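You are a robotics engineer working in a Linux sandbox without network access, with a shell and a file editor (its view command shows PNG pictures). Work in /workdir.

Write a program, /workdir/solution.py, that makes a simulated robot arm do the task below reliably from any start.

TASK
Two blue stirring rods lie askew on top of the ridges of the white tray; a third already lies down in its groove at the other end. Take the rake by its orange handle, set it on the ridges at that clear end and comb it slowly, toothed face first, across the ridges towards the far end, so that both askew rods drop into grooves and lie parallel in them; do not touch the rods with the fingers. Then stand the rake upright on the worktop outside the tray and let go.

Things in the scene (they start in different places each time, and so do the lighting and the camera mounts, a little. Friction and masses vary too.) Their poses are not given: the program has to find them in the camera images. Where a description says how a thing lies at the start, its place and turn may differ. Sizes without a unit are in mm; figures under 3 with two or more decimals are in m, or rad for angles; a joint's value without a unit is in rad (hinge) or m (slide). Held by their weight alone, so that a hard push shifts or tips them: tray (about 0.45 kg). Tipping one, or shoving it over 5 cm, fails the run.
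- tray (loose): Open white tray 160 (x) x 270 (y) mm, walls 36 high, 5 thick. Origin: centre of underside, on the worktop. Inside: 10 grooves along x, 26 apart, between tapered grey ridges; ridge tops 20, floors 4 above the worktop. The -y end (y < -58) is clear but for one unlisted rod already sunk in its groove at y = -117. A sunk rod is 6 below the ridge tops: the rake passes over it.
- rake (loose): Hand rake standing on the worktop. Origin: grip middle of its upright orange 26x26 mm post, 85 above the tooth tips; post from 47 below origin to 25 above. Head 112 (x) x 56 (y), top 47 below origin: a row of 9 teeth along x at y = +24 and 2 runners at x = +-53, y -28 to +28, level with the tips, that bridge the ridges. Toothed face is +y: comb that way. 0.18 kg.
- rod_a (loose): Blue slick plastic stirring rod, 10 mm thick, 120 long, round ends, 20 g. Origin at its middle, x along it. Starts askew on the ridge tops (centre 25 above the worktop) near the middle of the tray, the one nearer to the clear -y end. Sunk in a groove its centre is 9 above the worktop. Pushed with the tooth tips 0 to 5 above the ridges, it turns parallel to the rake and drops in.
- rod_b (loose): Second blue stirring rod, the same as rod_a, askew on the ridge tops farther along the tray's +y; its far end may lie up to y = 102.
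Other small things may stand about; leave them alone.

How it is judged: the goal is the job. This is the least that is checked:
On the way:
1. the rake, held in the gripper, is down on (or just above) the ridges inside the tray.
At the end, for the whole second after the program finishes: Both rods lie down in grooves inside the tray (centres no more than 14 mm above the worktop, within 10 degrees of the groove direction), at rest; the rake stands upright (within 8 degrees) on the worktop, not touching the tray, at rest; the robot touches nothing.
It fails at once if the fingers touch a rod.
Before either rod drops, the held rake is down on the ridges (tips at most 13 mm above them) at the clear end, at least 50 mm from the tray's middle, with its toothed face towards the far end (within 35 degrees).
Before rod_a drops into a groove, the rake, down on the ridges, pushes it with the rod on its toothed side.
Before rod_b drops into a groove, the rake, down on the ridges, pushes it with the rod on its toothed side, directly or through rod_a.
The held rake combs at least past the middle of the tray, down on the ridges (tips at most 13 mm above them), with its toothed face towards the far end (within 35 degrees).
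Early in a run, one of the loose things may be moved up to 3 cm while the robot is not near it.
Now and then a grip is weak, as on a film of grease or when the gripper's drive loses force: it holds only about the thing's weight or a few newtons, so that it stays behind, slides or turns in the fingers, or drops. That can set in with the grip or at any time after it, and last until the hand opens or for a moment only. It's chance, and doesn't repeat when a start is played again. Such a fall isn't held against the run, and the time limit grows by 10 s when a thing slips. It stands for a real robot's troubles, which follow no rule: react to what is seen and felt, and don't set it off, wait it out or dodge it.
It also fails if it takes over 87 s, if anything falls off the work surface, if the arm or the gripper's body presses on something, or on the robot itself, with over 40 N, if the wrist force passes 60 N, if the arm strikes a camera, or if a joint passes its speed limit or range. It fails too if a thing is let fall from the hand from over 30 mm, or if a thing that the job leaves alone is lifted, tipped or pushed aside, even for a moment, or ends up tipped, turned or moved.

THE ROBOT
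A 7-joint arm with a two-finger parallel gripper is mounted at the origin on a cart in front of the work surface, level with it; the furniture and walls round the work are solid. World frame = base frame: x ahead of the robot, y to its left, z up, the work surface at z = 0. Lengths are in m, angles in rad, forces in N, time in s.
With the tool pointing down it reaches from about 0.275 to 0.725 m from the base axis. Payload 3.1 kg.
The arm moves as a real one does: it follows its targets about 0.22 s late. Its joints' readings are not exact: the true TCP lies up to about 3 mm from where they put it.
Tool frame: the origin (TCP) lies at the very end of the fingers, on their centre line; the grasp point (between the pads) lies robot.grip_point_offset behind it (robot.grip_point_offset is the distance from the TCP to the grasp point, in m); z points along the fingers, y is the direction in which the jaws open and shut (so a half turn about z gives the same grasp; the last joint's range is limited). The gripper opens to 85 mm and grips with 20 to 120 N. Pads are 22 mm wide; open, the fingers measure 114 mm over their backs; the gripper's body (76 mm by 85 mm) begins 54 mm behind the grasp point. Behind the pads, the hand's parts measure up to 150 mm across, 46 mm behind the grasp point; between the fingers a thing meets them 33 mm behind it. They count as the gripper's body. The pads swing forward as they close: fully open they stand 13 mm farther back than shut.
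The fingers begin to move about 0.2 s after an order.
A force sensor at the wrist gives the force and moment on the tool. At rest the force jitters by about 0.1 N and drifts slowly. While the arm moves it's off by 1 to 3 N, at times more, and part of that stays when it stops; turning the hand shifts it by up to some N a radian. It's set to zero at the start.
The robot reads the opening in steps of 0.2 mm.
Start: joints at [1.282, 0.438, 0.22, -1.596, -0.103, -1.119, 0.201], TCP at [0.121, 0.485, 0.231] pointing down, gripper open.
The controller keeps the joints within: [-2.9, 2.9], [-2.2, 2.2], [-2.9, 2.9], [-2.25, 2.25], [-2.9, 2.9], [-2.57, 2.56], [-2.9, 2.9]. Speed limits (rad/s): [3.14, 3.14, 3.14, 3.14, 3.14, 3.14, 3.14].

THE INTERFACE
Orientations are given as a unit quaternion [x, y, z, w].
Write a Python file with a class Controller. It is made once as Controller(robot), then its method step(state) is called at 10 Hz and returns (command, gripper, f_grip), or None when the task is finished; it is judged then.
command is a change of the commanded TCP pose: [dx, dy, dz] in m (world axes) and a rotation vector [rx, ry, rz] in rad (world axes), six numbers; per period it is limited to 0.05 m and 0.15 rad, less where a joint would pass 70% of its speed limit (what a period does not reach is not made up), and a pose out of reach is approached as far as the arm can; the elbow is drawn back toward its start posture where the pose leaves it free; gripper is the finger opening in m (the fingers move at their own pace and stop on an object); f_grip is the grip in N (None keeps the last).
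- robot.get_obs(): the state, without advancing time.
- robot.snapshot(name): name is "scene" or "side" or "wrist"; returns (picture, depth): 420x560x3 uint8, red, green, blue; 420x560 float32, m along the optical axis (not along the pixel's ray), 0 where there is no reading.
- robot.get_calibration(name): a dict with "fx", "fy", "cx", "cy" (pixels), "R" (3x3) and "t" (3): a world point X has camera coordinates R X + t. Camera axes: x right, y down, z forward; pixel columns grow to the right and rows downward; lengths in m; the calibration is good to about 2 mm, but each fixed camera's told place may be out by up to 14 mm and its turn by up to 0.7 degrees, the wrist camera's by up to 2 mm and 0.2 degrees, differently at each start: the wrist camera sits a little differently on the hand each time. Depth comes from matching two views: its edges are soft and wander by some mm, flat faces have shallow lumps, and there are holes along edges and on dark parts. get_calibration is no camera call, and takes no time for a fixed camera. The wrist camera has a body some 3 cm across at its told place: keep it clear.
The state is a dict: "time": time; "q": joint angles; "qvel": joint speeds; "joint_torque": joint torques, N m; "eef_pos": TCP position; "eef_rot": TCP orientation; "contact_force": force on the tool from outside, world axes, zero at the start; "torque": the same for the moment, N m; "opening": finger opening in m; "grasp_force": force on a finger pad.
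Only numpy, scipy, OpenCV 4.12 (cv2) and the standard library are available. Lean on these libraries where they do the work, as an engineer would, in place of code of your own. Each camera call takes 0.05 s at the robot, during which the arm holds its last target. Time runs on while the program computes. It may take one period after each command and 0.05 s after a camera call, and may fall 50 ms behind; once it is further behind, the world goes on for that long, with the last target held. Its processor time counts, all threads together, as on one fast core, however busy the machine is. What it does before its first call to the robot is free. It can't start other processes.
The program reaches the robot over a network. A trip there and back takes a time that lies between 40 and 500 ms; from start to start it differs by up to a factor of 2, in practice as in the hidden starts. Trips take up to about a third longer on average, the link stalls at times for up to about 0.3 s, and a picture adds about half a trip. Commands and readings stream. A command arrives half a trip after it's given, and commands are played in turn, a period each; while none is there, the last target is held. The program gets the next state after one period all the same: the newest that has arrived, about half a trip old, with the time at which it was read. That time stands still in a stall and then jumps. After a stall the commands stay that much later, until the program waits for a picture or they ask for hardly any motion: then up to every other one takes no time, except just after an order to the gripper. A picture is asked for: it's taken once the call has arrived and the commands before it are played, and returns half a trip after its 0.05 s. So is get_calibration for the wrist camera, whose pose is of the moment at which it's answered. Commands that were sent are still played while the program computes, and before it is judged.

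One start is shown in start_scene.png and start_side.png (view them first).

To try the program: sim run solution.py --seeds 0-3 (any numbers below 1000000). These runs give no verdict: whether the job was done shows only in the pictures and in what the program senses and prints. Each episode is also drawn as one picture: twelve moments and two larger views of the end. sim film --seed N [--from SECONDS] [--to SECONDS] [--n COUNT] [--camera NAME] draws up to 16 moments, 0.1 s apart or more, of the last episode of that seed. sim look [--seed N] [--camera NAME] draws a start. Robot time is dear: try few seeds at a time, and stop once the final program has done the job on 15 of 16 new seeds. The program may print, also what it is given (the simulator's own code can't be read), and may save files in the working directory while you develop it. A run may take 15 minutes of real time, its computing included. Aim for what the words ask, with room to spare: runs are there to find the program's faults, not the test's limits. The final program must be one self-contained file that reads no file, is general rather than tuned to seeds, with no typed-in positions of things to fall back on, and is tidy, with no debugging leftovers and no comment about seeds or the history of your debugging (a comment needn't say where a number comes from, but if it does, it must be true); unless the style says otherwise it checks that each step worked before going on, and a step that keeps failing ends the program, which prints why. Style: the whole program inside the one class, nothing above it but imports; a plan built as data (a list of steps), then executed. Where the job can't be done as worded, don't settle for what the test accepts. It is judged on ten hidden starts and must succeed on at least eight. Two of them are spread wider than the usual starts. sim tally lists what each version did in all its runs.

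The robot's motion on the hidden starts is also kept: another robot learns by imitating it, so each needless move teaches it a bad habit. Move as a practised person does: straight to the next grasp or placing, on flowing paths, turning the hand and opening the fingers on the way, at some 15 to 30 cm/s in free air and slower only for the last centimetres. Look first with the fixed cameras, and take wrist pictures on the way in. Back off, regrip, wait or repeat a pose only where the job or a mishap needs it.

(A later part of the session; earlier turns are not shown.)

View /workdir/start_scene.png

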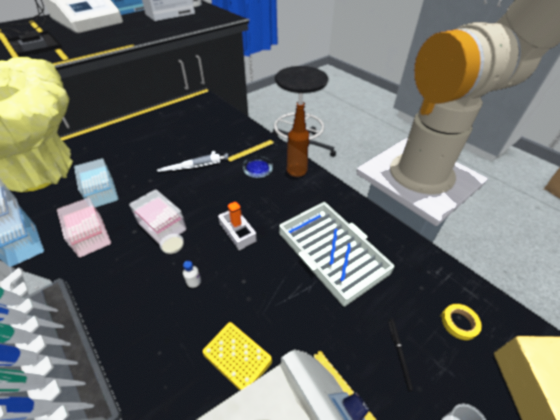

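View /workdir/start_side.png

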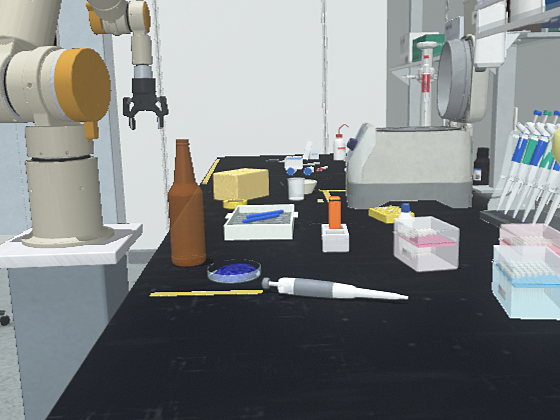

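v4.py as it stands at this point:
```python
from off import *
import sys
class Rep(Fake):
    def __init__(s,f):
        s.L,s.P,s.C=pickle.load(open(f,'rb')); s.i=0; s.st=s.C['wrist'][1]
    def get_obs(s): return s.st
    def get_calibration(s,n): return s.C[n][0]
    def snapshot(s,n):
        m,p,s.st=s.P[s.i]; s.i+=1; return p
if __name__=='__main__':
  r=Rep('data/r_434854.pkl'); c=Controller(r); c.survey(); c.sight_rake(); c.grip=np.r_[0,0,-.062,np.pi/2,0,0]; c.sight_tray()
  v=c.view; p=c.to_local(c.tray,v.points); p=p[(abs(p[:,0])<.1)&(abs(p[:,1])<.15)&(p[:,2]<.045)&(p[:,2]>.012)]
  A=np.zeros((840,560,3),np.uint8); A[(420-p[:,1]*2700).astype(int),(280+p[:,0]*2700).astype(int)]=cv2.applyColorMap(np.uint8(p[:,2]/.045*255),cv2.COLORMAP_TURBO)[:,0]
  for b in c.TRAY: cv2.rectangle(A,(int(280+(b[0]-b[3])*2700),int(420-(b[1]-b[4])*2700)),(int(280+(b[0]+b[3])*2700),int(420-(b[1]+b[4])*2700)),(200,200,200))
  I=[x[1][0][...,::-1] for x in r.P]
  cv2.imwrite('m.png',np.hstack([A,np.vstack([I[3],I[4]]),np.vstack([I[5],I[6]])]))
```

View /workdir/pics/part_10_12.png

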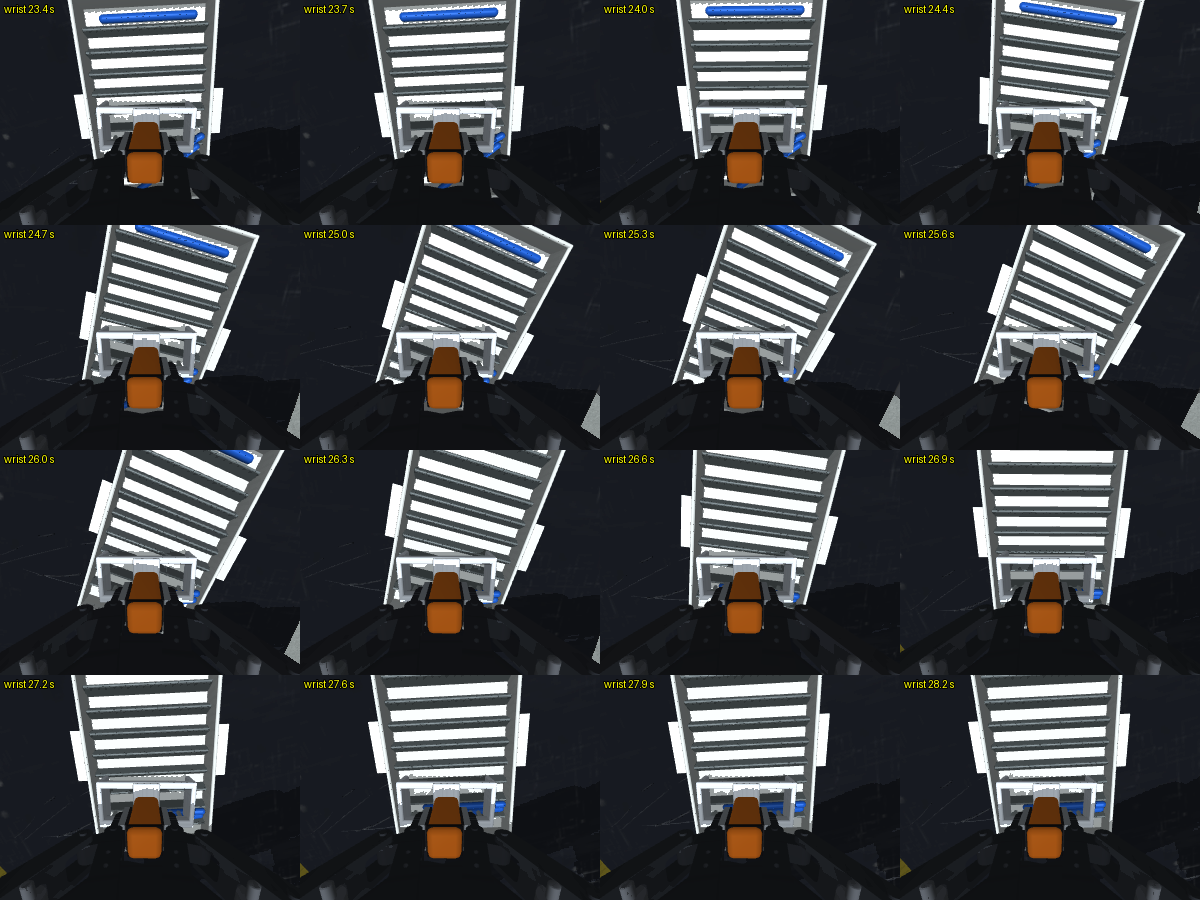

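```bash
cd /workdir && which gcc cc g++ clang; python3 -c "import numba" ; nproc; cat > t1.py <<'EOF'
from v4 import *
import glob
ims=[]
for f in sorted(glob.glob('data/r_*.pkl')):
    r=Rep(f)
    W=[p for p in r.P if p[0]=='wrist']
    ims.append(cv2.resize(W[0][1][0][...,::-1],(420,315)))
while len(ims)%4: ims.append(ims[0]*0)
cv2.imwrite('m.png',np.vstack([np.hstack(ims[i:i+4]) for i in range(0,len(ims),4)]))
print(sorted(glob.glob('data/r_*.pkl')))
EOF
python3 t1.py
```

View /workdir/m.png

```text
4
['data/r_434854.pkl', 'data/r_437766.pkl', 'data/r_438394.pkl', 'data/r_443768.pkl', 'data/r_451911.pkl', 'data/r_453320.pkl', 'data/r_453507.pkl', 'data/r_461770.pkl', 'data/r_464529.pkl', 'data/r_465605.pkl', 'data/r_466572.pkl', 'data/r_468405.pkl', 'data/r_468449.pkl', 'data/r_475498.pkl', 'data/r_493081.pkl']
which: no gcc in (/usr/local/sbin:/usr/local/bin:/usr/sbin:/usr/bin:/sbin:/bin)
which: no cc in (/usr/local/sbin:/usr/local/bin:/usr/sbin:/usr/bin:/sbin:/bin)
which: no g++ in (/usr/local/sbin:/usr/local/bin:/usr/sbin:/usr/bin:/sbin:/bin)
which: no clang in (/usr/local/sbin:/usr/local/bin:/usr/sbin:/usr/bin:/sbin:/bin)
Traceback (most recent call last):
  File "<string>", line 1, in <module>
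    import numba
ModuleNotFoundError: No module named 'numba'
```

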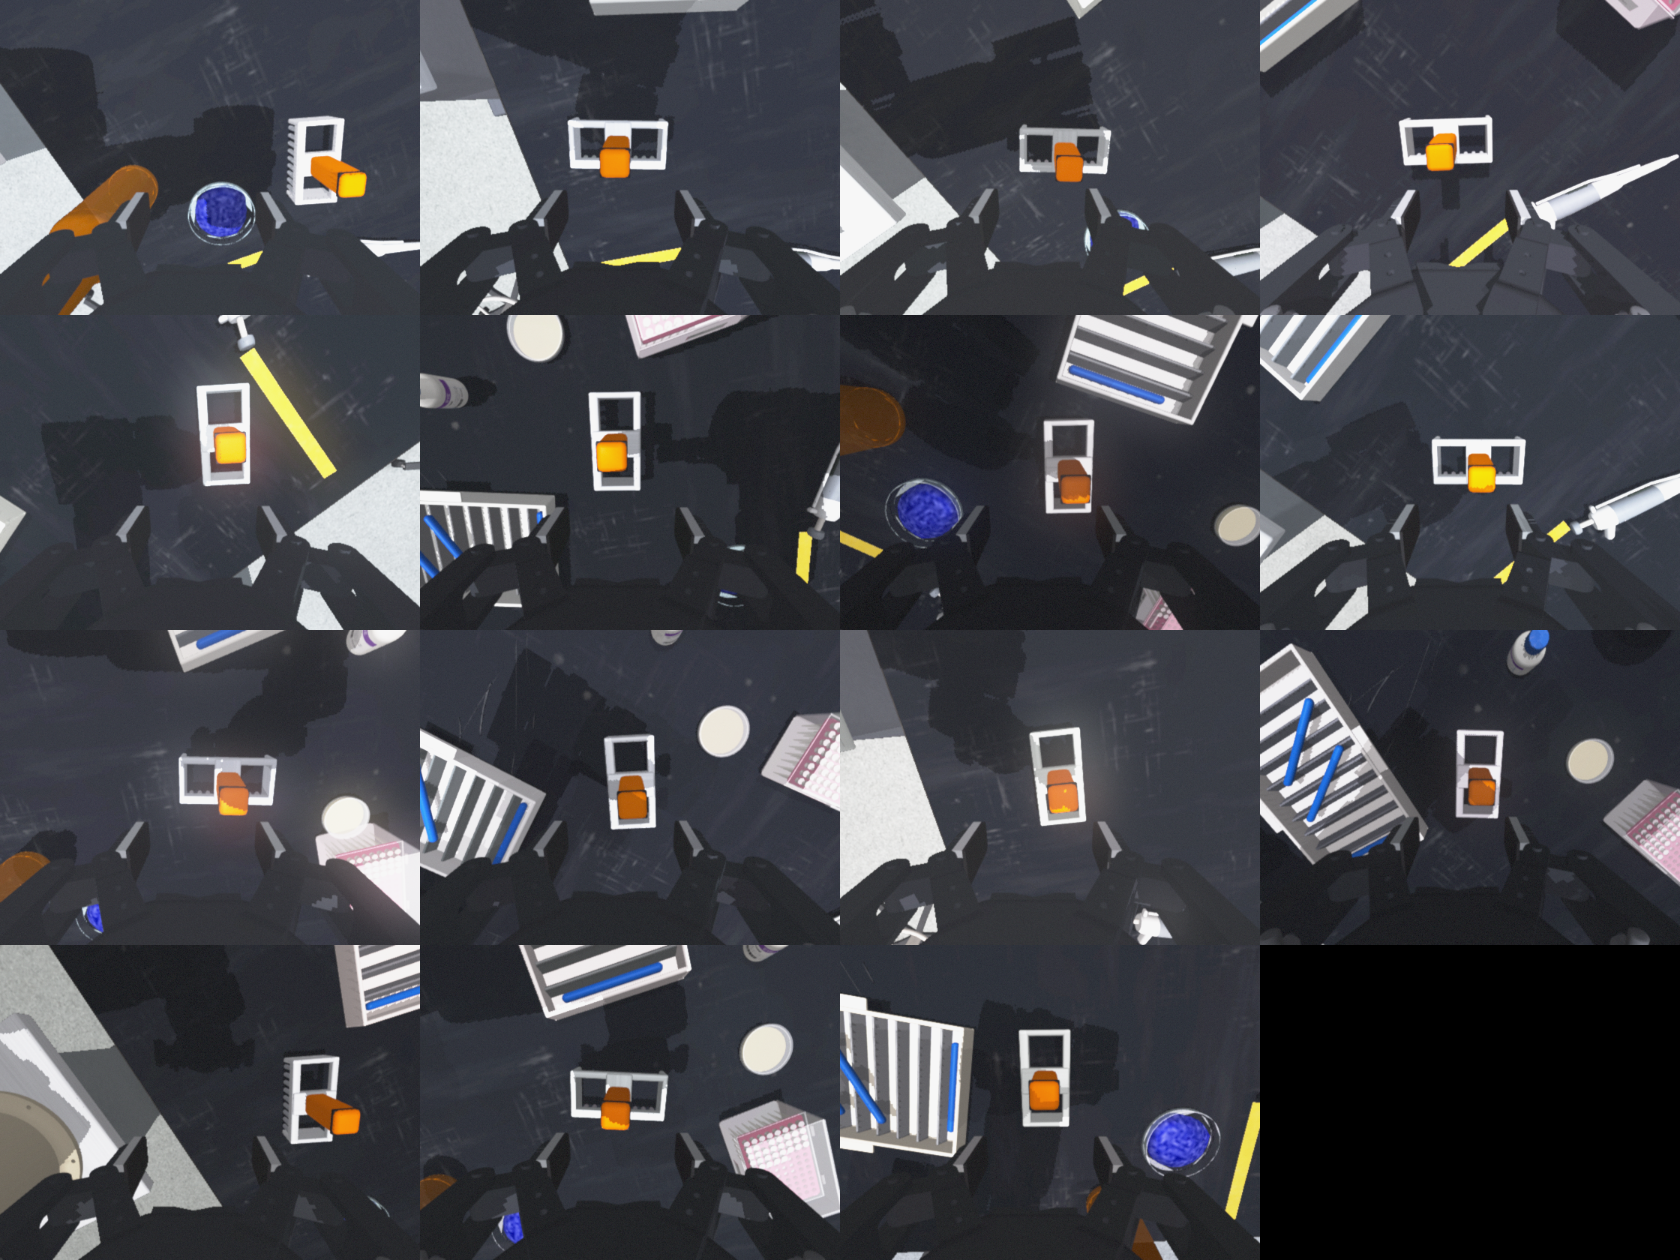

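```bash
cd /workdir && cat > t2.py <<'EOF'
from v4 import *
ims=[]
for f,(x,y) in (('434854',(360,135)),('468449',(355,125)),('443768',(170,120))):
    r=Rep('data/r_%s.pkl'%f)
    W=[p for p in r.P if p[0]=='wrist']
    ims.append(cv2.resize(W[0][1][0][y:y+160,x:x+150,::-1],None,fx=4,fy=4,interpolation=cv2.INTER_CUBIC))
r=Rep('data/r_493081.pkl'); W=[p for p in r.P if p[0]=='wrist']
B=cv2.resize(W[0][1][0][90:300,0:200,::-1],(600,640),interpolation=cv2.INTER_CUBIC)
cv2.imwrite('m.png',np.vstack([np.hstack(ims[:2]),np.hstack([ims[2],B])]))
EOF
python3 t2.py
```

View /workdir/m.png

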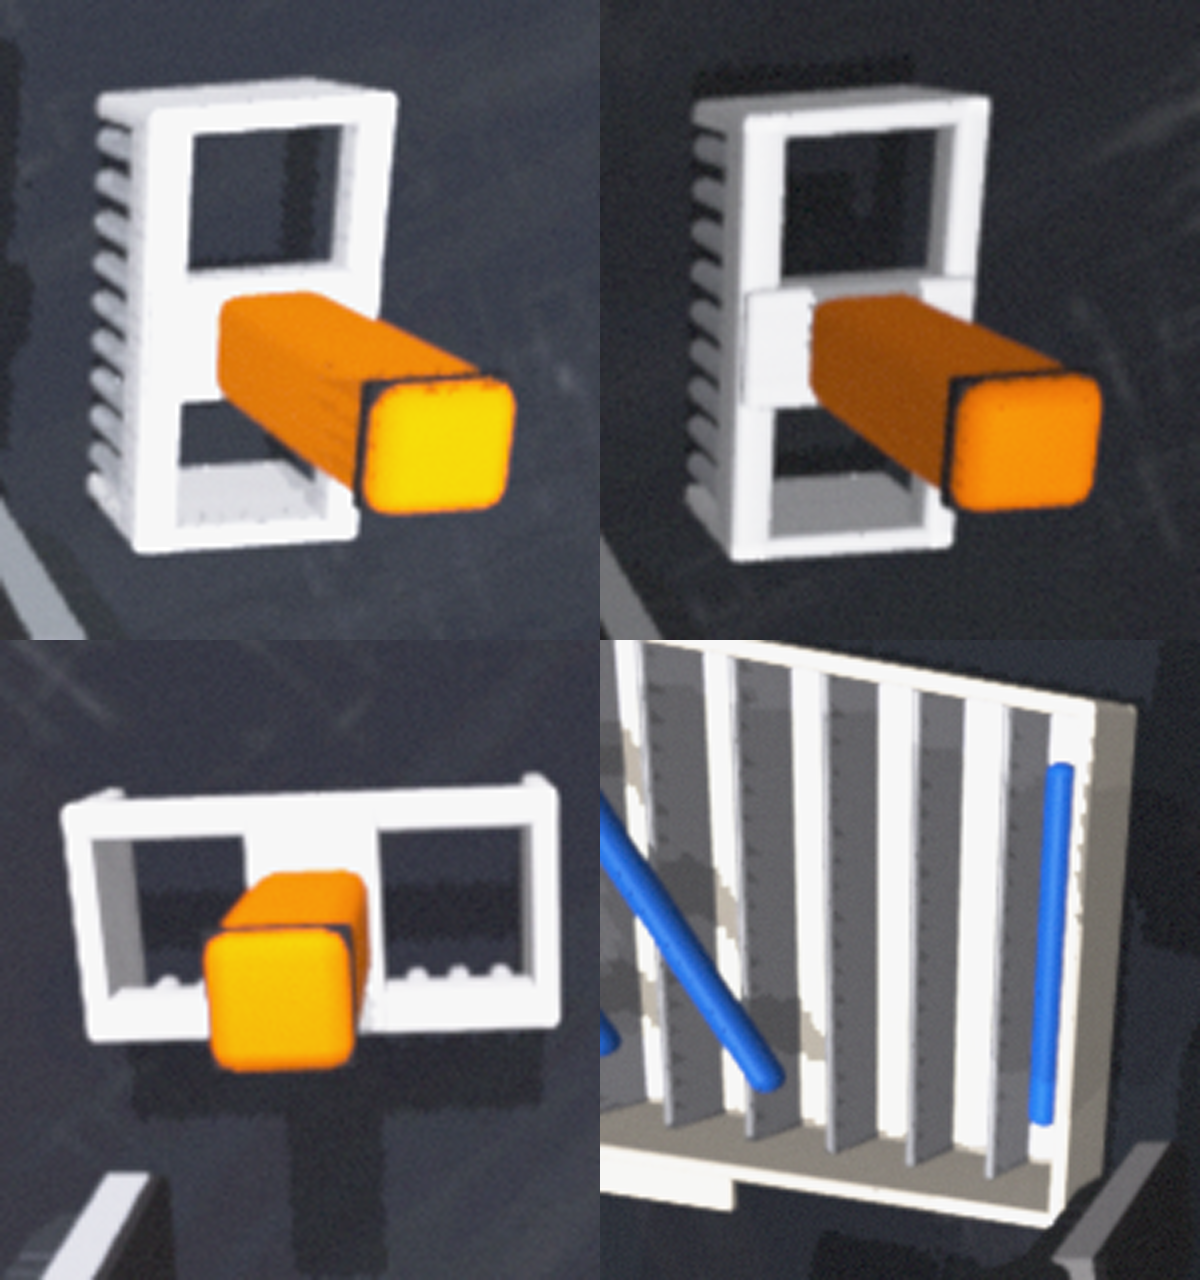

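```bash
cd /workdir && cat > starts.py <<'EOF'
from v4 import *
import io,contextlib
ids='434854 466572 453320 438394 468405 475498 461770 465605 493081 453507 468449 443768 437766 451911 464529'.split()
out=[]
for k in ids:
  with contextlib.redirect_stdout(io.StringIO()):
    r=Rep('data/r_%s.pkl'%k); c=Controller(r); c.survey(); r.i=0; v=c.look('scene')
  p=c.to_local(c.tray,v.points[v.blue]); p=p[(abs(p)<[.08,.105,.05]).all(1)&(p[:,2]>.015)][:,:2]
  s=p@[-np.sin(.6),np.cos(.6)]; m=(np.percentile(s,10)+np.percentile(s,90))/2
  row=[]
  for q in (p[s<m],p[s>m]):
    u=np.linalg.svd(q-q.mean(0))[2][0]; u*=np.sign(u[0]); t=(q-q.mean(0))@u
    row+=list(q.mean(0)+u*(t.min()+t.max())/2)+[np.arctan2(u[1],u[0])]
  out.append(row); print(k,(np.array(row)*[1e3,1e3,57.3,1e3,1e3,57.3]).round(1))
np.save('starts.npy',out)
EOF
python3 starts.py
cat > model.py <<'EOF'
"""My own penalty model of two rods, ridges and a kinematic rake (mm-level, vectorised)."""
import numpy as np
f=np.float32
M,H,R=0.02,0.055,0.005
IP,IA=M*.12**2/12,M*R*R/2
def dot(a,b): return a[0]*b[0]+a[1]*b[1]+a[2]*b[2]
def cross(a,b): return np.array([a[1]*b[2]-a[2]*b[1],a[2]*b[0]-a[0]*b[2],a[0]*b[1]-a[1]*b[0]])
def segseg(p,u,h,q,e,g):
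    d=q-p; b=dot(u,e); du=dot(d,u); de=dot(d,e)
    s=np.clip((du-b*de)/np.maximum(1-b*b,1e-6),-h,h)
    t=np.clip(s*b-de,-g,g); s=np.clip(du+t*b,-h,h)
    n=s*u-d-t*e; L=np.sqrt(dot(n,n))+1e-9
    return s,n/L,L,t
def run(starts,path,T,mu,roll,gap,mur=None,dt=8e-4,k=900.,rec=None):
    """starts N x 6; path(t,state)-> x,y,turn arrays"""
    N=len(starts); S=np.asarray(starts,f).reshape(N,2,3).transpose(2,1,0)
    p=np.array([S[0],S[1],S[0]*0+.025],f); u=np.array([np.cos(S[2]),np.sin(S[2]),S[0]*0],f)
    v=np.zeros_like(p); w=np.zeros_like(p)
    mu=np.broadcast_to(f(mu),N); roll=np.broadcast_to(f(roll),N); gap=np.broadcast_to(f(gap),N)
    mur=mu if mur is None else np.broadcast_to(f(mur),N)
    ry=f(.026*np.arange(-2,5))[:,None,None]; nr=7
    tx=f(np.r_[.011*np.arange(-4,5),-.053,.053,-.053,.053])[:,None,None]; ty=f([.024]*9+[.025,.025,0,0])[:,None,None]; nt=13
    isv=f([1]*11+[0,0])[:,None,None]
    ends=f([-H,H])[:,None,None]
    C=nr+nt+8+3
    xi=np.zeros((3,C,2,N),f); MU=np.zeros((C,2,N),f)+mu; MU[nr:nr+nt]=mur
    ex=f([1,0,0])[:,None,None,None]
    s=np.zeros((C,2,N),f); n=np.zeros((3,C,2,N),f); pen=np.zeros((C,2,N),f); vo=np.zeros((3,C,2,N),f)
    fmax=np.zeros(N); old=None; q=np.zeros((3,nr,1,1),f); q[1]=ry; q[2]=.019
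    sl=f(4/16); cn=f(1/np.hypot(1,sl)); log=[]
    for i in range(int(T/dt)):
        P=p[:,None]; U=u[:,None]
        if i%10==0:
            a=np.array(path(i*dt,p,u),f)+np.zeros(N,f); b=np.array(path((i+10)*dt,p,u),f)+np.zeros(N,f); da=(b-a)/10
        else: a=a+da
        c_,s_=np.cos(a[2]),np.sin(a[2])
        s[:nr],n[:,:nr],L,_=segseg(P,U,H,q,ex,.075); pen[:nr]=R+.001-L
        Q=np.array([a[0]+c_*tx-s_*ty,a[1]+s_*tx+c_*ty,.023+gap+.025*isv+0*a[0]],f)
        E=np.array([-s_*(1-isv),c_*(1-isv),isv+0*c_],f)
        j=slice(nr,nr+nt); s[j],n[:,j],L,_=segseg(P,U,H,Q,E,.025); pen[j]=R+.003-L
        vo[0,j]=(da[0]-da[2]*(Q[1]-a[1]))/dt; vo[1,j]=(da[1]+da[2]*(Q[0]-a[0]))/dt
        e=P+ends*U; o=nr+nt; s[o:o+8]=np.tile(ends,(4,1,1))
        n[2,o:o+2]=1; pen[o:o+2]=.004+R-e[2]
        n[0,o+2:o+4]=-np.sign(e[0]); pen[o+2:o+4]=abs(e[0])+R-.075
        n[1,o+4:o+6]=-1; pen[o+4:o+6]=e[1]+R-.130
        dy=e[1]-np.clip(np.round(e[1]/.026),-4,4)*.026
        n[1,o+6:o+8]=np.sign(dy)*cn; n[2,o+6:o+8]=sl*cn
        pen[o+6:o+8]=np.where((e[2]-.019)*cn-abs(dy)*sl*cn<0,R+.001-(abs(dy)*cn+(e[2]-.019)*sl*cn),-1)
        o+=8
        # rod-rod: b's point nearest to each end zone of a, and the crossing
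        for m,(c0,h) in enumerate(((-.045,.010),(.045,.010),(0,.035))):
            sa,nn,L,sb=segseg(p[:,0]+c0*u[:,0],u[:,0],h,p[:,1],u[:,1],H); sa=sa+c0
            s[o+m,0]=sa; s[o+m,1]=sb; n[:,o+m,0]=nn; n[:,o+m,1]=-nn; pen[o+m]=2*R-L
        r=s*U-R*n
        vc=v[:,None]+cross(w[:,None],r); vo[:,o:]=vc[:,o:,::-1]; vc=vc-vo
        vn=dot(vc,n); fn=np.maximum(k*pen-1.0*vn,0)*(pen>0)
        xi=xi+vc*f(dt); xi-=dot(xi,n)*n
        ft=-.6*k*xi-.25*(vc-vn*n); sc=np.minimum(1,MU*fn/(np.sqrt(dot(ft,ft))+1e-12)); ft*=sc; xi*=sc
        F=fn*n+ft; tq=cross(r,F).sum(1); fmax=np.maximum(fmax,F[1,j].sum((0,1)))
        v+=f(dt/M)*F.sum(1); v[2]-=f(9.81*dt)
        ta=dot(tq,u); w+=f(dt)*((tq-ta*u)/f(IP)+ta*u/f(IA))
        wa=dot(w,u); lim=roll*fn.sum(0)*f(dt/IA); w-=np.clip(wa,-lim,lim)*u
        p+=f(dt)*v; u+=f(dt)*cross(w,u); u/=np.sqrt(dot(u,u))
        if rec and i%int(rec/dt)==0: log.append((p.copy(),u.copy(),a.copy()))
    return p,u,fmax,log
EOF
cat > m1.py <<'EOF'
from model import *
import time
from multiprocessing import Pool
np.set_printoptions(linewidth=200,suppress=True)
S=np.load('starts.npy')
def job(a):
    mu,roll=a
    p,u,fm,log=run(S,lambda t,p,u:(0,min(-.085+.03*t,.085),0),6.2,mu,roll,.0022,rec=.1)
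    pm,um,_=log[36]
    return a,(p[1,0]*1e3).round(),(p[0,0]*1e3).round(),(p[1,1]*1e3).round(),(p[2].max(0)<.014)*1,fm.round(1)
t=time.time()
for r in Pool(4).map(job,[(m,r) for m in (.1,.2,.35,.5) for r in (0,1e-4,5e-4)]):
    print(r[0]); [print('  ',x) for x in r[1:]]
print(time.time()-t)
EOF
OMP_NUM_THREADS=1 python3 m1.py
```

```text
434854 [ 1.1 -3.8 39.3 -1.2 55.4 29.1]
466572 [-5.7 -7.8 34.6 -0.4 43.5 36.9]
453320 [-1.4 -5.4 29.6 -8.1 50.3 30.9]
438394 [-11.7  -8.3  30.8   2.2  43.7  36. ]
468405 [ -3.7 -10.   31.7   3.   48.8  35.9]
475498 [ -1.2  -9.5  42.6 -12.8  50.1  42.3]
461770 [ 3.6 -6.4 33.2 -1.9 43.2 40.1]
465605 [  2.  -10.1  27.9  -5.   45.8  39.4]
493081 [-6.8 -8.4 33.7 -3.2 46.2 36.4]
453507 [ -1.   -3.   41.4 -11.6  49.7  28.1]
468449 [ -0.5 -10.1  40.4  -1.7  56.   33.2]
443768 [-10.1  -3.1  30.2   5.6  48.9  36. ]
437766 [-13.2  -8.2  36.2   2.3  51.9  40.4]
451911 [ 0.5 -8.5 42.2  5.1 47.6 35.8]
464529 [-2.6 -6.4 39.2 -5.6 51.2 29.3]
multiprocessing.pool.RemoteTraceback: 
"""
Traceback (most recent call last):
  File "/workdir/m1.py", line 8, in job
    p,u,fm,log=run(S,lambda t,p,u:(0,min(-.085+.03*t,.085),0),6.2,mu,roll,.0022,rec=.1)
               ~~~^^^^^^^^^^^^^^^^^^^^^^^^^^^^^^^^^^^^^^^^^^^^^^^^^^^^^^^^^^^^^^^^^^^^^
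  File "/workdir/model.py", line 34, in run
    a=np.array(path(i*dt,p,u),f)+np.zeros(N,f); b=np.array(path((i+10)*dt,p,u),f)+np.zeros(N,f); da=(b-a)/10
      ~~~~~~~~~~~~~~~~~~~~~~~~~~^~~~~~~~~~~~~~
ValueError: operands could not be broadcast together with shapes (3,) (15,) 
"""

The above exception was the direct cause of the following exception:

Traceback (most recent call last):
  File "/workdir/m1.py", line 12, in <module>
    for r in Pool(4).map(job,[(m,r) for m in (.1,.2,.35,.5) for r in (0,1e-4,5e-4)]):
             ~~~~~~~~~~~^^^^^^^^^^^^^^^^^^^^^^^^^^^^^^^^^^^^^^^^^^^^^^^^^^^^^^^^^^^^
ValueError: operands could not be broadcast together with shapes (3,) (15,)
```

```bash
cd /workdir && sed -i 's|a=np.array(path(i\*dt,p,u),f)+np.zeros(N,f); b=np.array(path((i+10)\*dt,p,u),f)+np.zeros(N,f)|a=np.array([x+np.zeros(N) for x in path(i*dt,p,u)],f); b=np.array([x+np.zeros(N) for x in path((i+10)*dt,p,u)],f)|' model.py && OMP_NUM_THREADS=1 python3 m1.py
```

```text
(0.1, 0)
   [ 92.  93. -13.  15.  92.  94.  39.  89.  92.  62.  92.  15.  92.  93.  44.]
   [-10. -10.   0. -14. -10. -10. -12. -10. -10.  -9. -10. -13. -10. -10. -12.]
   [121. 124.  91.  37. 123. 125.  69. 123. 122.  89. 122.  92. 123. 124.  34.]
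   [1 1 1 1 1 1 1 1 1 1 1 1 1 1 1]
   [0.1 0.1 0.1 0.1 0.1 0.1 0.1 0.1 0.1 0.1 0.1 0.1 0.1 0.1 0.1]
(0.1, 0.0001)
   [  9. -14. -16. -16. -16.  61. -15. -16. -15.  34. -15. -17. -14.   9.   9.]
   [-13.  -9.  -3. -14.  -7. -10.   1.  -2. -10. -14.  -4. -11.  -7. -14. -10.]
   [69. 36. 95. 38. 65. 92. 90. 64. 62. 44. 63. 63. 65. 62. 63.]
   [1 1 1 1 1 1 1 1 1 1 1 1 1 1 1]
   [0.1 0.1 0.1 0.1 0.1 0.1 0.1 0.1 0.1 0.1 0.1 0.1 0.1 0.1 0.1]
(0.1, 0.0005)
   [ 17. -16. -16. -16. -17. -16. -16. -16. -16.  16. -17. -16. -16.  15.  16.]
   [  3. -10.  -4. -13.  -8.  -4.   0.  -2. -11.   4.  -4. -12. -11.   3.   2.]
   [68. 36. 68. 35. 68. 68. 36. 68. 69. 35. 68. 68. 62. 69. 69.]
   [1 1 1 1 1 1 1 1 1 1 1 1 1 1 1]
   [0.1 0.1 0.1 0.1 0.1 0.1 0.1 0.1 0.1 0.1 0.1 0.1 0.1 0.1 0.1]
(0.2, 0)
   [88. 91. 16. 86. 90. 91. 61. 61. 91. 62. 91. 91. 90. 90. 86.]
   [-13. -13. -15. -14. -13. -13. -14. -14. -13. -12. -13. -13. -13. -13. -14.]
   [115. 119. 119.  96. 117. 117. 120. 122. 120.  94. 117. 117. 117. 117.  96.]
   [1 1 1 1 1 1 1 1 1 1 1 1 1 1 1]
   [0.1 0.1 0.1 0.1 0.1 0.2 0.1 0.1 0.1 0.1 0.1 0.1 0.2 0.1 0.1]
(0.2, 0.0001)
   [ 36.  42. -16.  11.  39.  39. -15.  15.  41.  34.  66. -17.  42.  11.  35.]
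   [-14. -15.  -0. -13. -15.  -3.   3.  -5. -15.  -5. -15.  -8. -15.  -1. -15.]
   [ 93.  61. 124. 124. 124. 124.  89.  35.  95.  44.  88.  87. 124. 124.  87.]
   [1 1 1 1 1 1 1 1 1 1 1 1 1 1 1]
   [0.1 0.1 0.1 0.1 0.2 0.1 0.1 0.1 0.1 0.1 0.1 0.1 1.  0.1 0.1]
(0.2, 0.0005)
   [ 17. -17. -17. -17. -17. -17. -17. -17. -17.  10. -17. -17. -17.  15.  16.]
   [  1.  -8.  -2. -15.  -7.   0.   2.   2. -10.   3.   1. -10. -14.   8.   0.]
   [69. 35. 68. 35. 69. 69. 35. 69. 68. 35. 62. 69. 61. 69. 69.]
   [1 1 1 1 1 1 1 1 1 1 1 1 1 1 1]
   [0.1 0.1 0.1 0.1 0.1 0.1 0.1 0.1 0.1 0.1 0.1 0.1 0.1 0.1 0.1]
(0.35, 0)
   [86. 65. 69. 39. 40. 88. 68. 65. 65. 93. 91. 39. 66. 92. 64.]
   [-15. -15. -14. -14. -15. -14. -14. -15. -15. -14. -15. -15. -15. -14. -14.]
   [ 96. 117.  92. 113. 115. 119. 121. 122. 119. 120. 115. 115. 114. 119.  91.]
   [1 1 1 1 1 1 1 1 1 1 1 1 1 1 1]
   [0.2 0.4 1.8 0.1 0.2 0.5 1.8 0.6 0.4 0.3 0.2 0.2 0.4 0.3 0.2]
(0.35, 0.0001)
   [37. 39. 13.  9. 40.  9. 10.  9. 39. 37. 40. 41. 38. 17. 40.]
   [-12. -15.  -8. -14. -15.   1.  -2. -11. -15.  -4.  -5. -14. -14.  -1.  -6.]
   [ 95.  87.  89. 123.  89. 123. 125. 122.  93.  45.  94. 119. 116.  87.  67.]
   [1 1 1 1 1 1 1 1 1 0 1 1 1 1 1]
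   [0.1 0.2 0.1 0.2 0.8 0.4 0.3 0.3 0.2 0.1 0.1 2.6 0.4 0.1 0.1]
(0.35, 0.0005)
   [ 16. -15. -15. -14. -14.  13. -16. -15. -15.  12. -16. -14. -15.  13.  15.]
   [  6.  -7.  -1. -13.  -6.   6.   3.   3.  -8.   3.   4.  -8. -15.  12.   4.]
   [67. 35. 66. 36. 66. 91. 67. 67. 67. 38. 64. 67. 64. 67. 67.]
   [1 1 1 1 1 1 1 1 1 1 1 1 1 1 1]
   [0.1 0.1 0.1 0.1 0.1 0.1 0.1 0.1 0.1 0.1 0.1 0.1 0.1 0.1 0.1]
(0.5, 0)
   [112.  65.  38.  42.  39. 111.  63.  39.  65. 111. 107.  35. 125. 111. 111.]
   [-15. -14. -14. -15. -15. -15. -15. -15. -13. -15. -15. -15. -14. -14. -15.]
   [119.  87.  91. 114. 113. 120.  89. 119.  92. 120. 119. 120. 116. 120. 120.]
   [0 1 1 1 1 1 1 1 1 1 0 1 1 1 1]
   [2.6 2.8 0.4 1.9 2.  0.6 0.6 1.9 2.7 0.6 2.4 1.4 1.8 1.  0.5]
(0.5, 0.0001)
   [ 12.  37. -16.  42.  41.  14.  13. -15.  39.  12.  12.  41. 103.  12.  10.]
   [  1. -15.   1. -15. -15.   1.   4.   5. -15.   5.   3. -15. -17.  10.   4.]
   [ 61. 124.  90. 122. 124. 119. 121.  61. 122.  66.  63. 122. 119.  67.  92.]
   [1 1 1 1 1 1 1 1 1 1 1 1 0 1 1]
   [0.1 1.1 0.4 1.  1.  1.  1.2 0.1 1.  0.1 0.2 0.9 2.5 0.1 0.3]
(0.5, 0.0005)
   [ 13. -13. -12. -13. -13.  13. -13. -13. -12.  13.  15. -14. -13.  13.  13.]
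   [ 12.  -6.   2. -13.  -4.  13.   4.   3.  -8.   4.   4.  -8. -14.  12.   3.]
   [ 65.  39.  64.  38.  65. 119.  66.  65.  65.  38.  65.  65.  65.  65.  67.]
   [1 1 1 1 1 1 1 1 1 1 1 1 1 1 1]
   [0.1 0.1 0.1 0.1 0.1 0.5 0.1 0.1 0.1 0.1 0.1 0.1 0.1 0.1 0.1]
11.085892677307129
```

```bash
cd /workdir && sed -i 's|sl=f(4/16)|sl=f(5.3/15)|' model.py && cat > m2.py <<'EOF'
from model import *
import time,sys
from multiprocessing import Pool
np.set_printoptions(linewidth=200,suppress=True)
def ens(N,seed=0,wide=1.):
    g=np.random.default_rng(seed); U=lambda a,b:(a+b)/2+wide*g.uniform(-.5,.5,N)*(b-a)
    S=np.c_[U(-.013,.008),U(-.011,-.002),U(.47,.76),U(-.013,.008),U(.043,.056),U(.47,.76)]
    return S,g.uniform(.22,.48,N),g.uniform(2e-5,1.2e-4,N),g.uniform(.001,.0038,N),g.normal(0,.0015,(2,N)),g.normal(0,.015,N)
def job(a,N=300,seed=0):
    st=np.array(a,float); st[:,:2]*=1e-3
    S,mu,roll,gap,e,et=ens(N,seed)
    d=np.r_[0,np.cumsum(np.maximum(np.hypot(*np.diff(st[:,:2],axis=0).T),.07*abs(np.diff(st[:,2]))))]/.03
    path=lambda t,p,u:(np.interp(t,d,st[:,1])+e[0],np.interp(t,d,st[:,0])+e[1],np.interp(t,d,st[:,2])+et)
    p,u,fm,log=run(S,path,d[-1]+.5,mu,roll,gap)
    gr=np.floor(p[1]/.026); ok=(p[2].max(0)<.014)&(gr[0]!=gr[1])
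    return '%s\n    ok %.3f same %.3f jam %.3f  a-groove %s b %s'%(a,ok.mean(),(gr[0]==gr[1]).mean(),(fm>1.3).mean(),np.bincount((gr[0]+2).astype(int).clip(0),minlength=7),np.bincount((gr[1]+2).astype(int).clip(0),minlength=7))
if __name__=='__main__':
  L=[[(-93,0,0),(85,0,0)],
   [(-93,-8,0),(85,-8,0)],
   [(-93,-13,0),(85,-13,0)],
   [(-93,8,0),(85,8,0)],
   [(-93,-10,-.15),(-30,-10,-.15),(0,-10,0),(85,-10,0)],
   [(-93,-7,-.3),(-40,-7,-.3),(0,-10,0),(85,-10,0)],
   [(-93,-7,-.3),(60,-7,-.3),(85,-7,0)],
   [(-93,-10,-.15),(60,-10,-.15),(85,-10,0)],
   [(-93,-13,0),(-65,-13,0),(-10,10,0),(85,10,0)],
   [(-93,-13,0),(-65,-13,0),(-20,0,0),(85,-13,0)],
   [(-93,-7,.3),(-40,-7,.3),(0,-10,0),(85,-10,0)],
   [(-93,-7,-.5),(-40,-7,-.5),(0,-10,0),(85,-10,0)],
   ]
  t=time.time()
  for r in Pool(4).imap(job,L): print(r)
  print(time.time()-t)
EOF
OMP_NUM_THREADS=1 python3 m2.py
```

```text
[(-93, 0, 0), (85, 0, 0)]
    ok 0.817 same 0.143 jam 0.143  a-groove [ 0 21 95 94 45 41  4] b [  0   0   0  17  64  99 120]
[(-93, -8, 0), (85, -8, 0)]
    ok 0.927 same 0.067 jam 0.027  a-groove [  0  23 141 109  22   5   0] b [  0   0   0  19 106 156  19]
[(-93, -13, 0), (85, -13, 0)]
    ok 0.897 same 0.093 jam 0.047  a-groove [  0  21 157  98  21   3   0] b [  0   0   0  25 115 144  16]
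[(-93, 8, 0), (85, 8, 0)]
    ok 0.807 same 0.140 jam 0.403  a-groove [  0  13  41  25   7 189  25] b [  0   0   0   8  16  27 249]
[(-93, -10, -0.15), (-30, -10, -0.15), (0, -10, 0), (85, -10, 0)]
    ok 0.947 same 0.047 jam 0.047  a-groove [  0  25 192  60  19   4   0] b [  0   0   0  15 112 163  10]
[(-93, -7, -0.3), (-40, -7, -0.3), (0, -10, 0), (85, -10, 0)]
    ok 0.803 same 0.107 jam 0.180  a-groove [  0  18 122  73  45  42   0] b [  0   0   0  10  90 168  32]
[(-93, -7, -0.3), (60, -7, -0.3), (85, -7, 0)]
    ok 0.723 same 0.120 jam 0.283  a-groove [  0  18 105  69  28  63  17] b [  0   0   0  16  44  71 169]
[(-93, -10, -0.15), (60, -10, -0.15), (85, -10, 0)]
    ok 0.900 same 0.040 jam 0.133  a-groove [  0  25 182  70  19   4   0] b [  0   0   0  21 115 134  30]
[(-93, -13, 0), (-65, -13, 0), (-10, 10, 0), (85, 10, 0)]
    ok 0.823 same 0.067 jam 0.377  a-groove [  0  29 108  52   2  95  14] b [  0   0   0   9  30  44 217]
[(-93, -13, 0), (-65, -13, 0), (-20, 0, 0), (85, -13, 0)]
    ok 0.850 same 0.090 jam 0.177  a-groove [  0  29 134  69  41  24   3] b [  0   0   0  21  70 160  49]
[(-93, -7, 0.3), (-40, -7, 0.3), (0, -10, 0), (85, -10, 0)]
    ok 0.923 same 0.050 jam 0.270  a-groove [  1   1  63 219  15   1   0] b [  0   0   0  19  74 185  22]
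[(-93, -7, -0.5), (-40, -7, -0.5), (0, -10, 0), (85, -10, 0)]
    ok 0.550 same 0.197 jam 0.620  a-groove [ 1 32 52 32 90 88  5] b [  0   0   0  12  56 162  70]
25.411789894104004
```

```bash
cd /workdir && cat > m3.py <<'EOF'
from m2 import *
Y=[-93,-65,-40,-15,10,35,60,85]
def stations(z):
    x=np.r_[z[0],z[:6],z[5]]; t=np.r_[z[6],z[6:12],0]
    lim=75-6-56*np.cos(t)-28*abs(np.sin(t))
    return np.c_[Y,np.clip(x,-lim,lim),t]
def sc(a):
    z,seed=a; r=job(stations(z),200,seed).split('\n')[-1].split()
    return (1-float(r[1]))+.4*float(r[5])+.01*abs(np.diff(stations(z)[:,2])).sum()+.0005*abs(np.diff(stations(z)[:,1])).sum()
if __name__=='__main__':
  m=np.r_[[-9.]*6,[-.05,-.05,0,0,0,0]]; s=np.r_[[5.]*6,[.13]*6]; g=np.random.default_rng(0); P=Pool(4)
  for it in range(14):
    Z=m+s*g.normal(size=(48,12)); Z[0]=m
    c=np.array(P.map(sc,[(z,it+1) for z in Z])); E=Z[np.argsort(c)[:10]]
    print(it,c[0].round(3),np.sort(c)[:10].round(3)); m=.2*m+.8*E.mean(0); s=.5*s+.5*E.std(0); print(stations(m).round(2).T,flush=True)
EOF
time OMP_NUM_THREADS=1 python3 m3.py
```

```text
0 0.076 [0.076 0.1   0.115 0.147 0.161 0.179 0.199 0.206 0.217 0.226]
[[-93.   -65.   -40.   -15.    10.    35.    60.    85.  ]
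 [ -8.27  -8.27  -9.56 -12.12 -11.29 -10.39  -7.59  -7.59]
 [ -0.04  -0.04  -0.04  -0.01  -0.04  -0.07   0.01   0.  ]]
1 0.106 [0.078 0.08  0.106 0.113 0.113 0.119 0.121 0.126 0.142 0.162]
[[-93.   -65.   -40.   -15.    10.    35.    60.    85.  ]
 [-10.64 -10.64  -9.76 -11.67 -11.24  -9.99  -8.2   -8.2 ]
 [ -0.08  -0.08  -0.03  -0.05  -0.07  -0.12   0.01   0.  ]]
2 0.117 [0.092 0.109 0.11  0.116 0.117 0.119 0.128 0.129 0.132 0.141]
[[-93.   -65.   -40.   -15.    10.    35.    60.    85.  ]
 [-11.4  -11.4   -9.85 -12.03 -11.21 -10.46  -7.69  -7.69]
 [ -0.06  -0.06  -0.06  -0.03  -0.07  -0.1   -0.02   0.  ]]
3 0.068 [0.068 0.068 0.086 0.091 0.093 0.096 0.098 0.102 0.109 0.111]
[[-93.   -65.   -40.   -15.    10.    35.    60.    85.  ]
 [-11.55 -11.55 -10.21 -11.43 -11.09 -10.86  -8.69  -8.69]
 [ -0.05  -0.05  -0.03  -0.02  -0.07  -0.08  -0.     0.  ]]
4 0.101 [0.073 0.083 0.085 0.086 0.09  0.094 0.098 0.099 0.1   0.101]
[[-93.   -65.   -40.   -15.    10.    35.    60.    85.  ]
 [-11.43 -11.43 -10.72 -12.41 -11.36 -11.22  -8.76  -8.76]
 [ -0.06  -0.06  -0.05  -0.    -0.06  -0.07  -0.01   0.  ]]
5 0.051 [0.043 0.046 0.051 0.057 0.065 0.07  0.074 0.075 0.078 0.079]
[[-93.   -65.   -40.   -15.    10.    35.    60.    85.  ]
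 [-11.97 -11.97 -11.02 -12.59 -11.22 -11.92  -9.02  -9.02]
 [ -0.04  -0.04  -0.05  -0.01  -0.07  -0.04   0.     0.  ]]
6 0.115 [0.074 0.076 0.078 0.087 0.088 0.088 0.089 0.092 0.092 0.1  ]
[[-93.   -65.   -40.   -15.    10.    35.    60.    85.  ]
 [-11.43 -11.43 -11.29 -12.37 -11.43 -11.64  -8.86  -8.86]
 [ -0.06  -0.06  -0.07  -0.02  -0.06  -0.05   0.     0.  ]]
7 0.078 [0.044 0.045 0.048 0.051 0.055 0.056 0.056 0.064 0.065 0.066]
[[-93.   -65.   -40.   -15.    10.    35.    60.    85.  ]
 [-11.4  -11.4  -10.9  -11.89 -11.91 -12.55  -8.68  -8.68]
 [ -0.06  -0.06  -0.08  -0.04  -0.04  -0.02  -0.     0.  ]]
8 0.096 [0.051 0.057 0.061 0.064 0.066 0.074 0.075 0.075 0.077 0.078]
[[-93.   -65.   -40.   -15.    10.    35.    60.    85.  ]
 [-11.27 -11.27 -10.89 -11.35 -11.8  -12.58  -9.31  -9.31]
 [ -0.07  -0.07  -0.08  -0.06  -0.04  -0.    -0.     0.  ]]
9 0.067 [0.046 0.046 0.048 0.05  0.051 0.052 0.052 0.054 0.057 0.058]
[[-93.   -65.   -40.   -15.    10.    35.    60.    85.  ]
 [-12.01 -12.01 -10.92 -11.56 -12.08 -12.81  -9.6   -9.6 ]
 [ -0.04  -0.04  -0.08  -0.05  -0.03  -0.01  -0.     0.  ]]
10 0.095 [0.051 0.052 0.057 0.06  0.064 0.07  0.07  0.073 0.074 0.075]
[[-93.   -65.   -40.   -15.    10.    35.    60.    85.  ]
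 [-11.65 -11.65 -10.6  -11.71 -12.39 -12.32  -9.17  -9.17]
 [ -0.05  -0.05  -0.1   -0.05  -0.02  -0.01  -0.01   0.  ]]
11 0.063 [0.044 0.047 0.048 0.05  0.05  0.053 0.053 0.053 0.054 0.055]
[[-93.   -65.   -40.   -15.    10.    35.    60.    85.  ]
 [-11.56 -11.56 -10.44 -11.59 -12.27 -12.37  -9.23  -9.23]
 [ -0.05  -0.05  -0.1   -0.05  -0.03  -0.02  -0.     0.  ]]
12 0.079 [0.049 0.055 0.056 0.056 0.06  0.061 0.062 0.063 0.063 0.065]
[[-93.   -65.   -40.   -15.    10.    35.    60.    85.  ]
 [-11.51 -11.51 -10.65 -11.73 -12.14 -12.24  -9.24  -9.24]
 [ -0.06  -0.06  -0.09  -0.05  -0.03  -0.    -0.     0.  ]]
13 0.039 [0.039 0.045 0.046 0.048 0.05  0.051 0.053 0.053 0.054 0.055]
[[-93.   -65.   -40.   -15.    10.    35.    60.    85.  ]
 [-11.67 -11.67 -10.67 -11.88 -12.12 -12.52  -9.    -9.  ]
 [ -0.05  -0.05  -0.09  -0.04  -0.03   0.02   0.     0.  ]]

real	17m40.504s
user	68m25.806s
sys	1m19.900s
```

```bash
cd /workdir && cat > m4.py <<'EOF'
from m2 import *
import cv2
S,mu,roll,gap,e,et=ens(600,77)
p,u,fm,log=run(S,lambda t,p,u:(-.011+e[0],min(-.093+.03*t,.085)+e[1],et-.04),6.5,mu,roll,gap,rec=.1)
gr=np.floor(p[1]/.026); bad=np.where((p[2].max(0)>.014)|(gr[0]==gr[1]))[0]
print(len(bad),(fm>1.3).mean())
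for i in bad: print((S[i]*[1e3,1e3,57.3,1e3,1e3,57.3]).round(),mu[i].round(2),(roll[i]*1e5).round(1),(gap[i]*1e3).round(1),(p[1,:,i]*1e3).round(),(p[2,:,i]*1e3).round(),fm[i].round(1))
A=np.zeros((8*170,10*170,3),np.uint8)
for r,i in enumerate(bad[:8]):
  for c,k in enumerate(range(18,58,4)):
    P,U,a=log[k]; px=lambda x,y:(int(c*170+85+x*1e3),int(r*170+120-y*1e3))
    for j in range(-1,5): cv2.line(A,px(-.075,.026*j),px(.075,.026*j),(90,90,90))
    for j in range(2):
      for s in np.linspace(-H,H,30):
        q=P[:,j,i]+s*U[:,j,i]; cv2.circle(A,px(q[0],q[1]),4,cv2.applyColorMap(np.uint8([[q[2]/.035*255]]),cv2.COLORMAP_TURBO)[0,0].tolist(),-1)
    cv2.line(A,px(a[0,i]-.056,a[1,i]+.027),px(a[0,i]+.056,a[1,i]+.027),(255,255,255))
cv2.imwrite('m.png',A)
EOF
OMP_NUM_THREADS=1 python3 m4.py
```

View /workdir/m.png

```text
37 0.06333333333333334
[-1. -3. 41.  1. 51. 28.] 0.23 10.2 1.4 [36. 44.] [ 9. 14.] 0.1
[-11.  -3.  34.   6.  44.  37.] 0.4 8.6 2.1 [ 12. 111.] [ 9. 20.] 3.6
[ 3. -8. 34. -7. 46. 40.] 0.35 2.1 1.6 [101.  91.] [25.  9.] 3.1
[-8. -8. 42.  1. 45. 29.] 0.28 8.1 1.4 [34. 44.] [12. 14.] 0.1
[-5. -4. 41.  5. 47. 38.] 0.34 2.1 1.1 [86. 96.] [12. 13.] 0.2
[ 4. -6. 29.  2. 55. 35.] 0.41 3.2 2.6 [ 39. 104.] [ 9. 20.] 2.3
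[ -2.  -5.  35. -11.  50.  32.] 0.47 2.7 2.2 [99. 91.] [27.  9.] 2.6
[-1. -4. 39. -6. 55. 27.] 0.3 3.7 1.9 [64. 71.] [ 9. 16.] 0.1
[ 2. -3. 38. -2. 45. 33.] 0.43 7.9 1.4 [35. 44.] [ 9. 14.] 0.5
[-1. -7. 30.  6. 47. 43.] 0.48 5.1 3.4 [ 14. 106.] [ 9. 21.] 1.8
[-1. -3. 41. -2. 50. 27.] 0.31 4.4 2.8 [37. 45.] [ 9. 16.] 0.1
[ -7.  -9.  39. -10.  49.  30.] 0.35 3.4 2.9 [35. 44.] [11. 14.] 0.1
[-2. -6. 35. -2. 46. 30.] 0.3 5.5 2.0 [60. 70.] [12. 13.] 0.1
[-11.  -8.  30. -12.  49.  39.] 0.26 10.7 3.4 [15. 96.] [ 9. 20.] 1.9
[-11.  -7.  32. -11.  55.  31.] 0.3 3.1 3.7 [13. 94.] [ 9. 21.] 1.7
[  4. -10.  29.  -1.  52.  35.] 0.41 4.7 2.5 [ 13. 108.] [ 9. 19.] 2.1
[ -5. -10.  31.   4.  54.  33.] 0.23 8.7 1.6 [ 41. 104.] [ 9. 20.] 2.7
[-11.  -3.  32.   3.  50.  28.] 0.29 8.6 1.6 [44. 36.] [14.  9.] 0.1
[ 5. -8. 34. -2. 45. 27.] 0.23 6.7 2.2 [36. 44.] [ 9. 14.] 0.1
[-11.  -9.  43.   2.  52.  28.] 0.45 8.5 1.1 [34. 44.] [12. 13.] 0.1
[-7. -9. 41. -5. 47. 28.] 0.34 7.8 1.6 [34. 44.] [12. 13.] 0.1
[-2. -9. 39. -3. 43. 28.] 0.24 9.1 1.9 [35. 44.] [11. 14.] 0.1
[-9. -3. 33.  7. 46. 40.] 0.27 4.2 3.1 [72. 89.] [21.  9.] 2.3
[  6.  -7.  43. -10.  55.  31.] 0.25 3.0 2.9 [88. 96.] [ 9. 14.] 0.1
[  5.  -6.  43. -12.  50.  35.] 0.42 2.9 1.7 [62. 70.] [ 9. 14.] 0.4
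[  2.  -9.  36. -10.  49.  33.] 0.28 7.0 2.7 [37. 94.] [ 9. 20.] 2.2
[-9. -4. 38.  0. 52. 41.] 0.4 2.9 1.7 [ 39. 107.] [ 9. 19.] 2.5
[ 3. -6. 39.  2. 49. 31.] 0.24 7.3 1.1 [34. 43.] [14. 11.] 0.1
[-3. -7. 39.  1. 47. 30.] 0.24 10.7 1.7 [34. 44.] [12. 13.] 0.1
[-9. -5. 43. -9. 44. 27.] 0.35 2.5 1.0 [63. 70.] [ 9. 15.] 0.3
[-7. -2. 30.  5. 44. 31.] 0.28 4.9 2.8 [46. 89.] [20.  9.] 2.1
[-1. -5. 34.  3. 50. 29.] 0.26 5.8 3.6 [34. 44.] [12. 13.] 0.1
[-10.  -6.  42.   6.  48.  32.] 0.43 2.5 2.0 [ 65. 105.] [ 9. 19.] 2.6
[ 3. -5. 33. -2. 45. 28.] 0.48 6.0 1.0 [36. 44.] [ 9. 15.] 0.7
[-5. -3. 30. -3. 45. 29.] 0.22 4.0 3.7 [36. 44.] [ 9. 14.] 0.1
[ -3.  -8.  33. -13.  46.  40.] 0.41 2.3 1.6 [83. 99.] [25. 19.] 8.2
[ -2.  -5.  39. -11.  47.  32.] 0.41 10.2 2.1 [37. 44.] [ 9. 15.] 0.1
```

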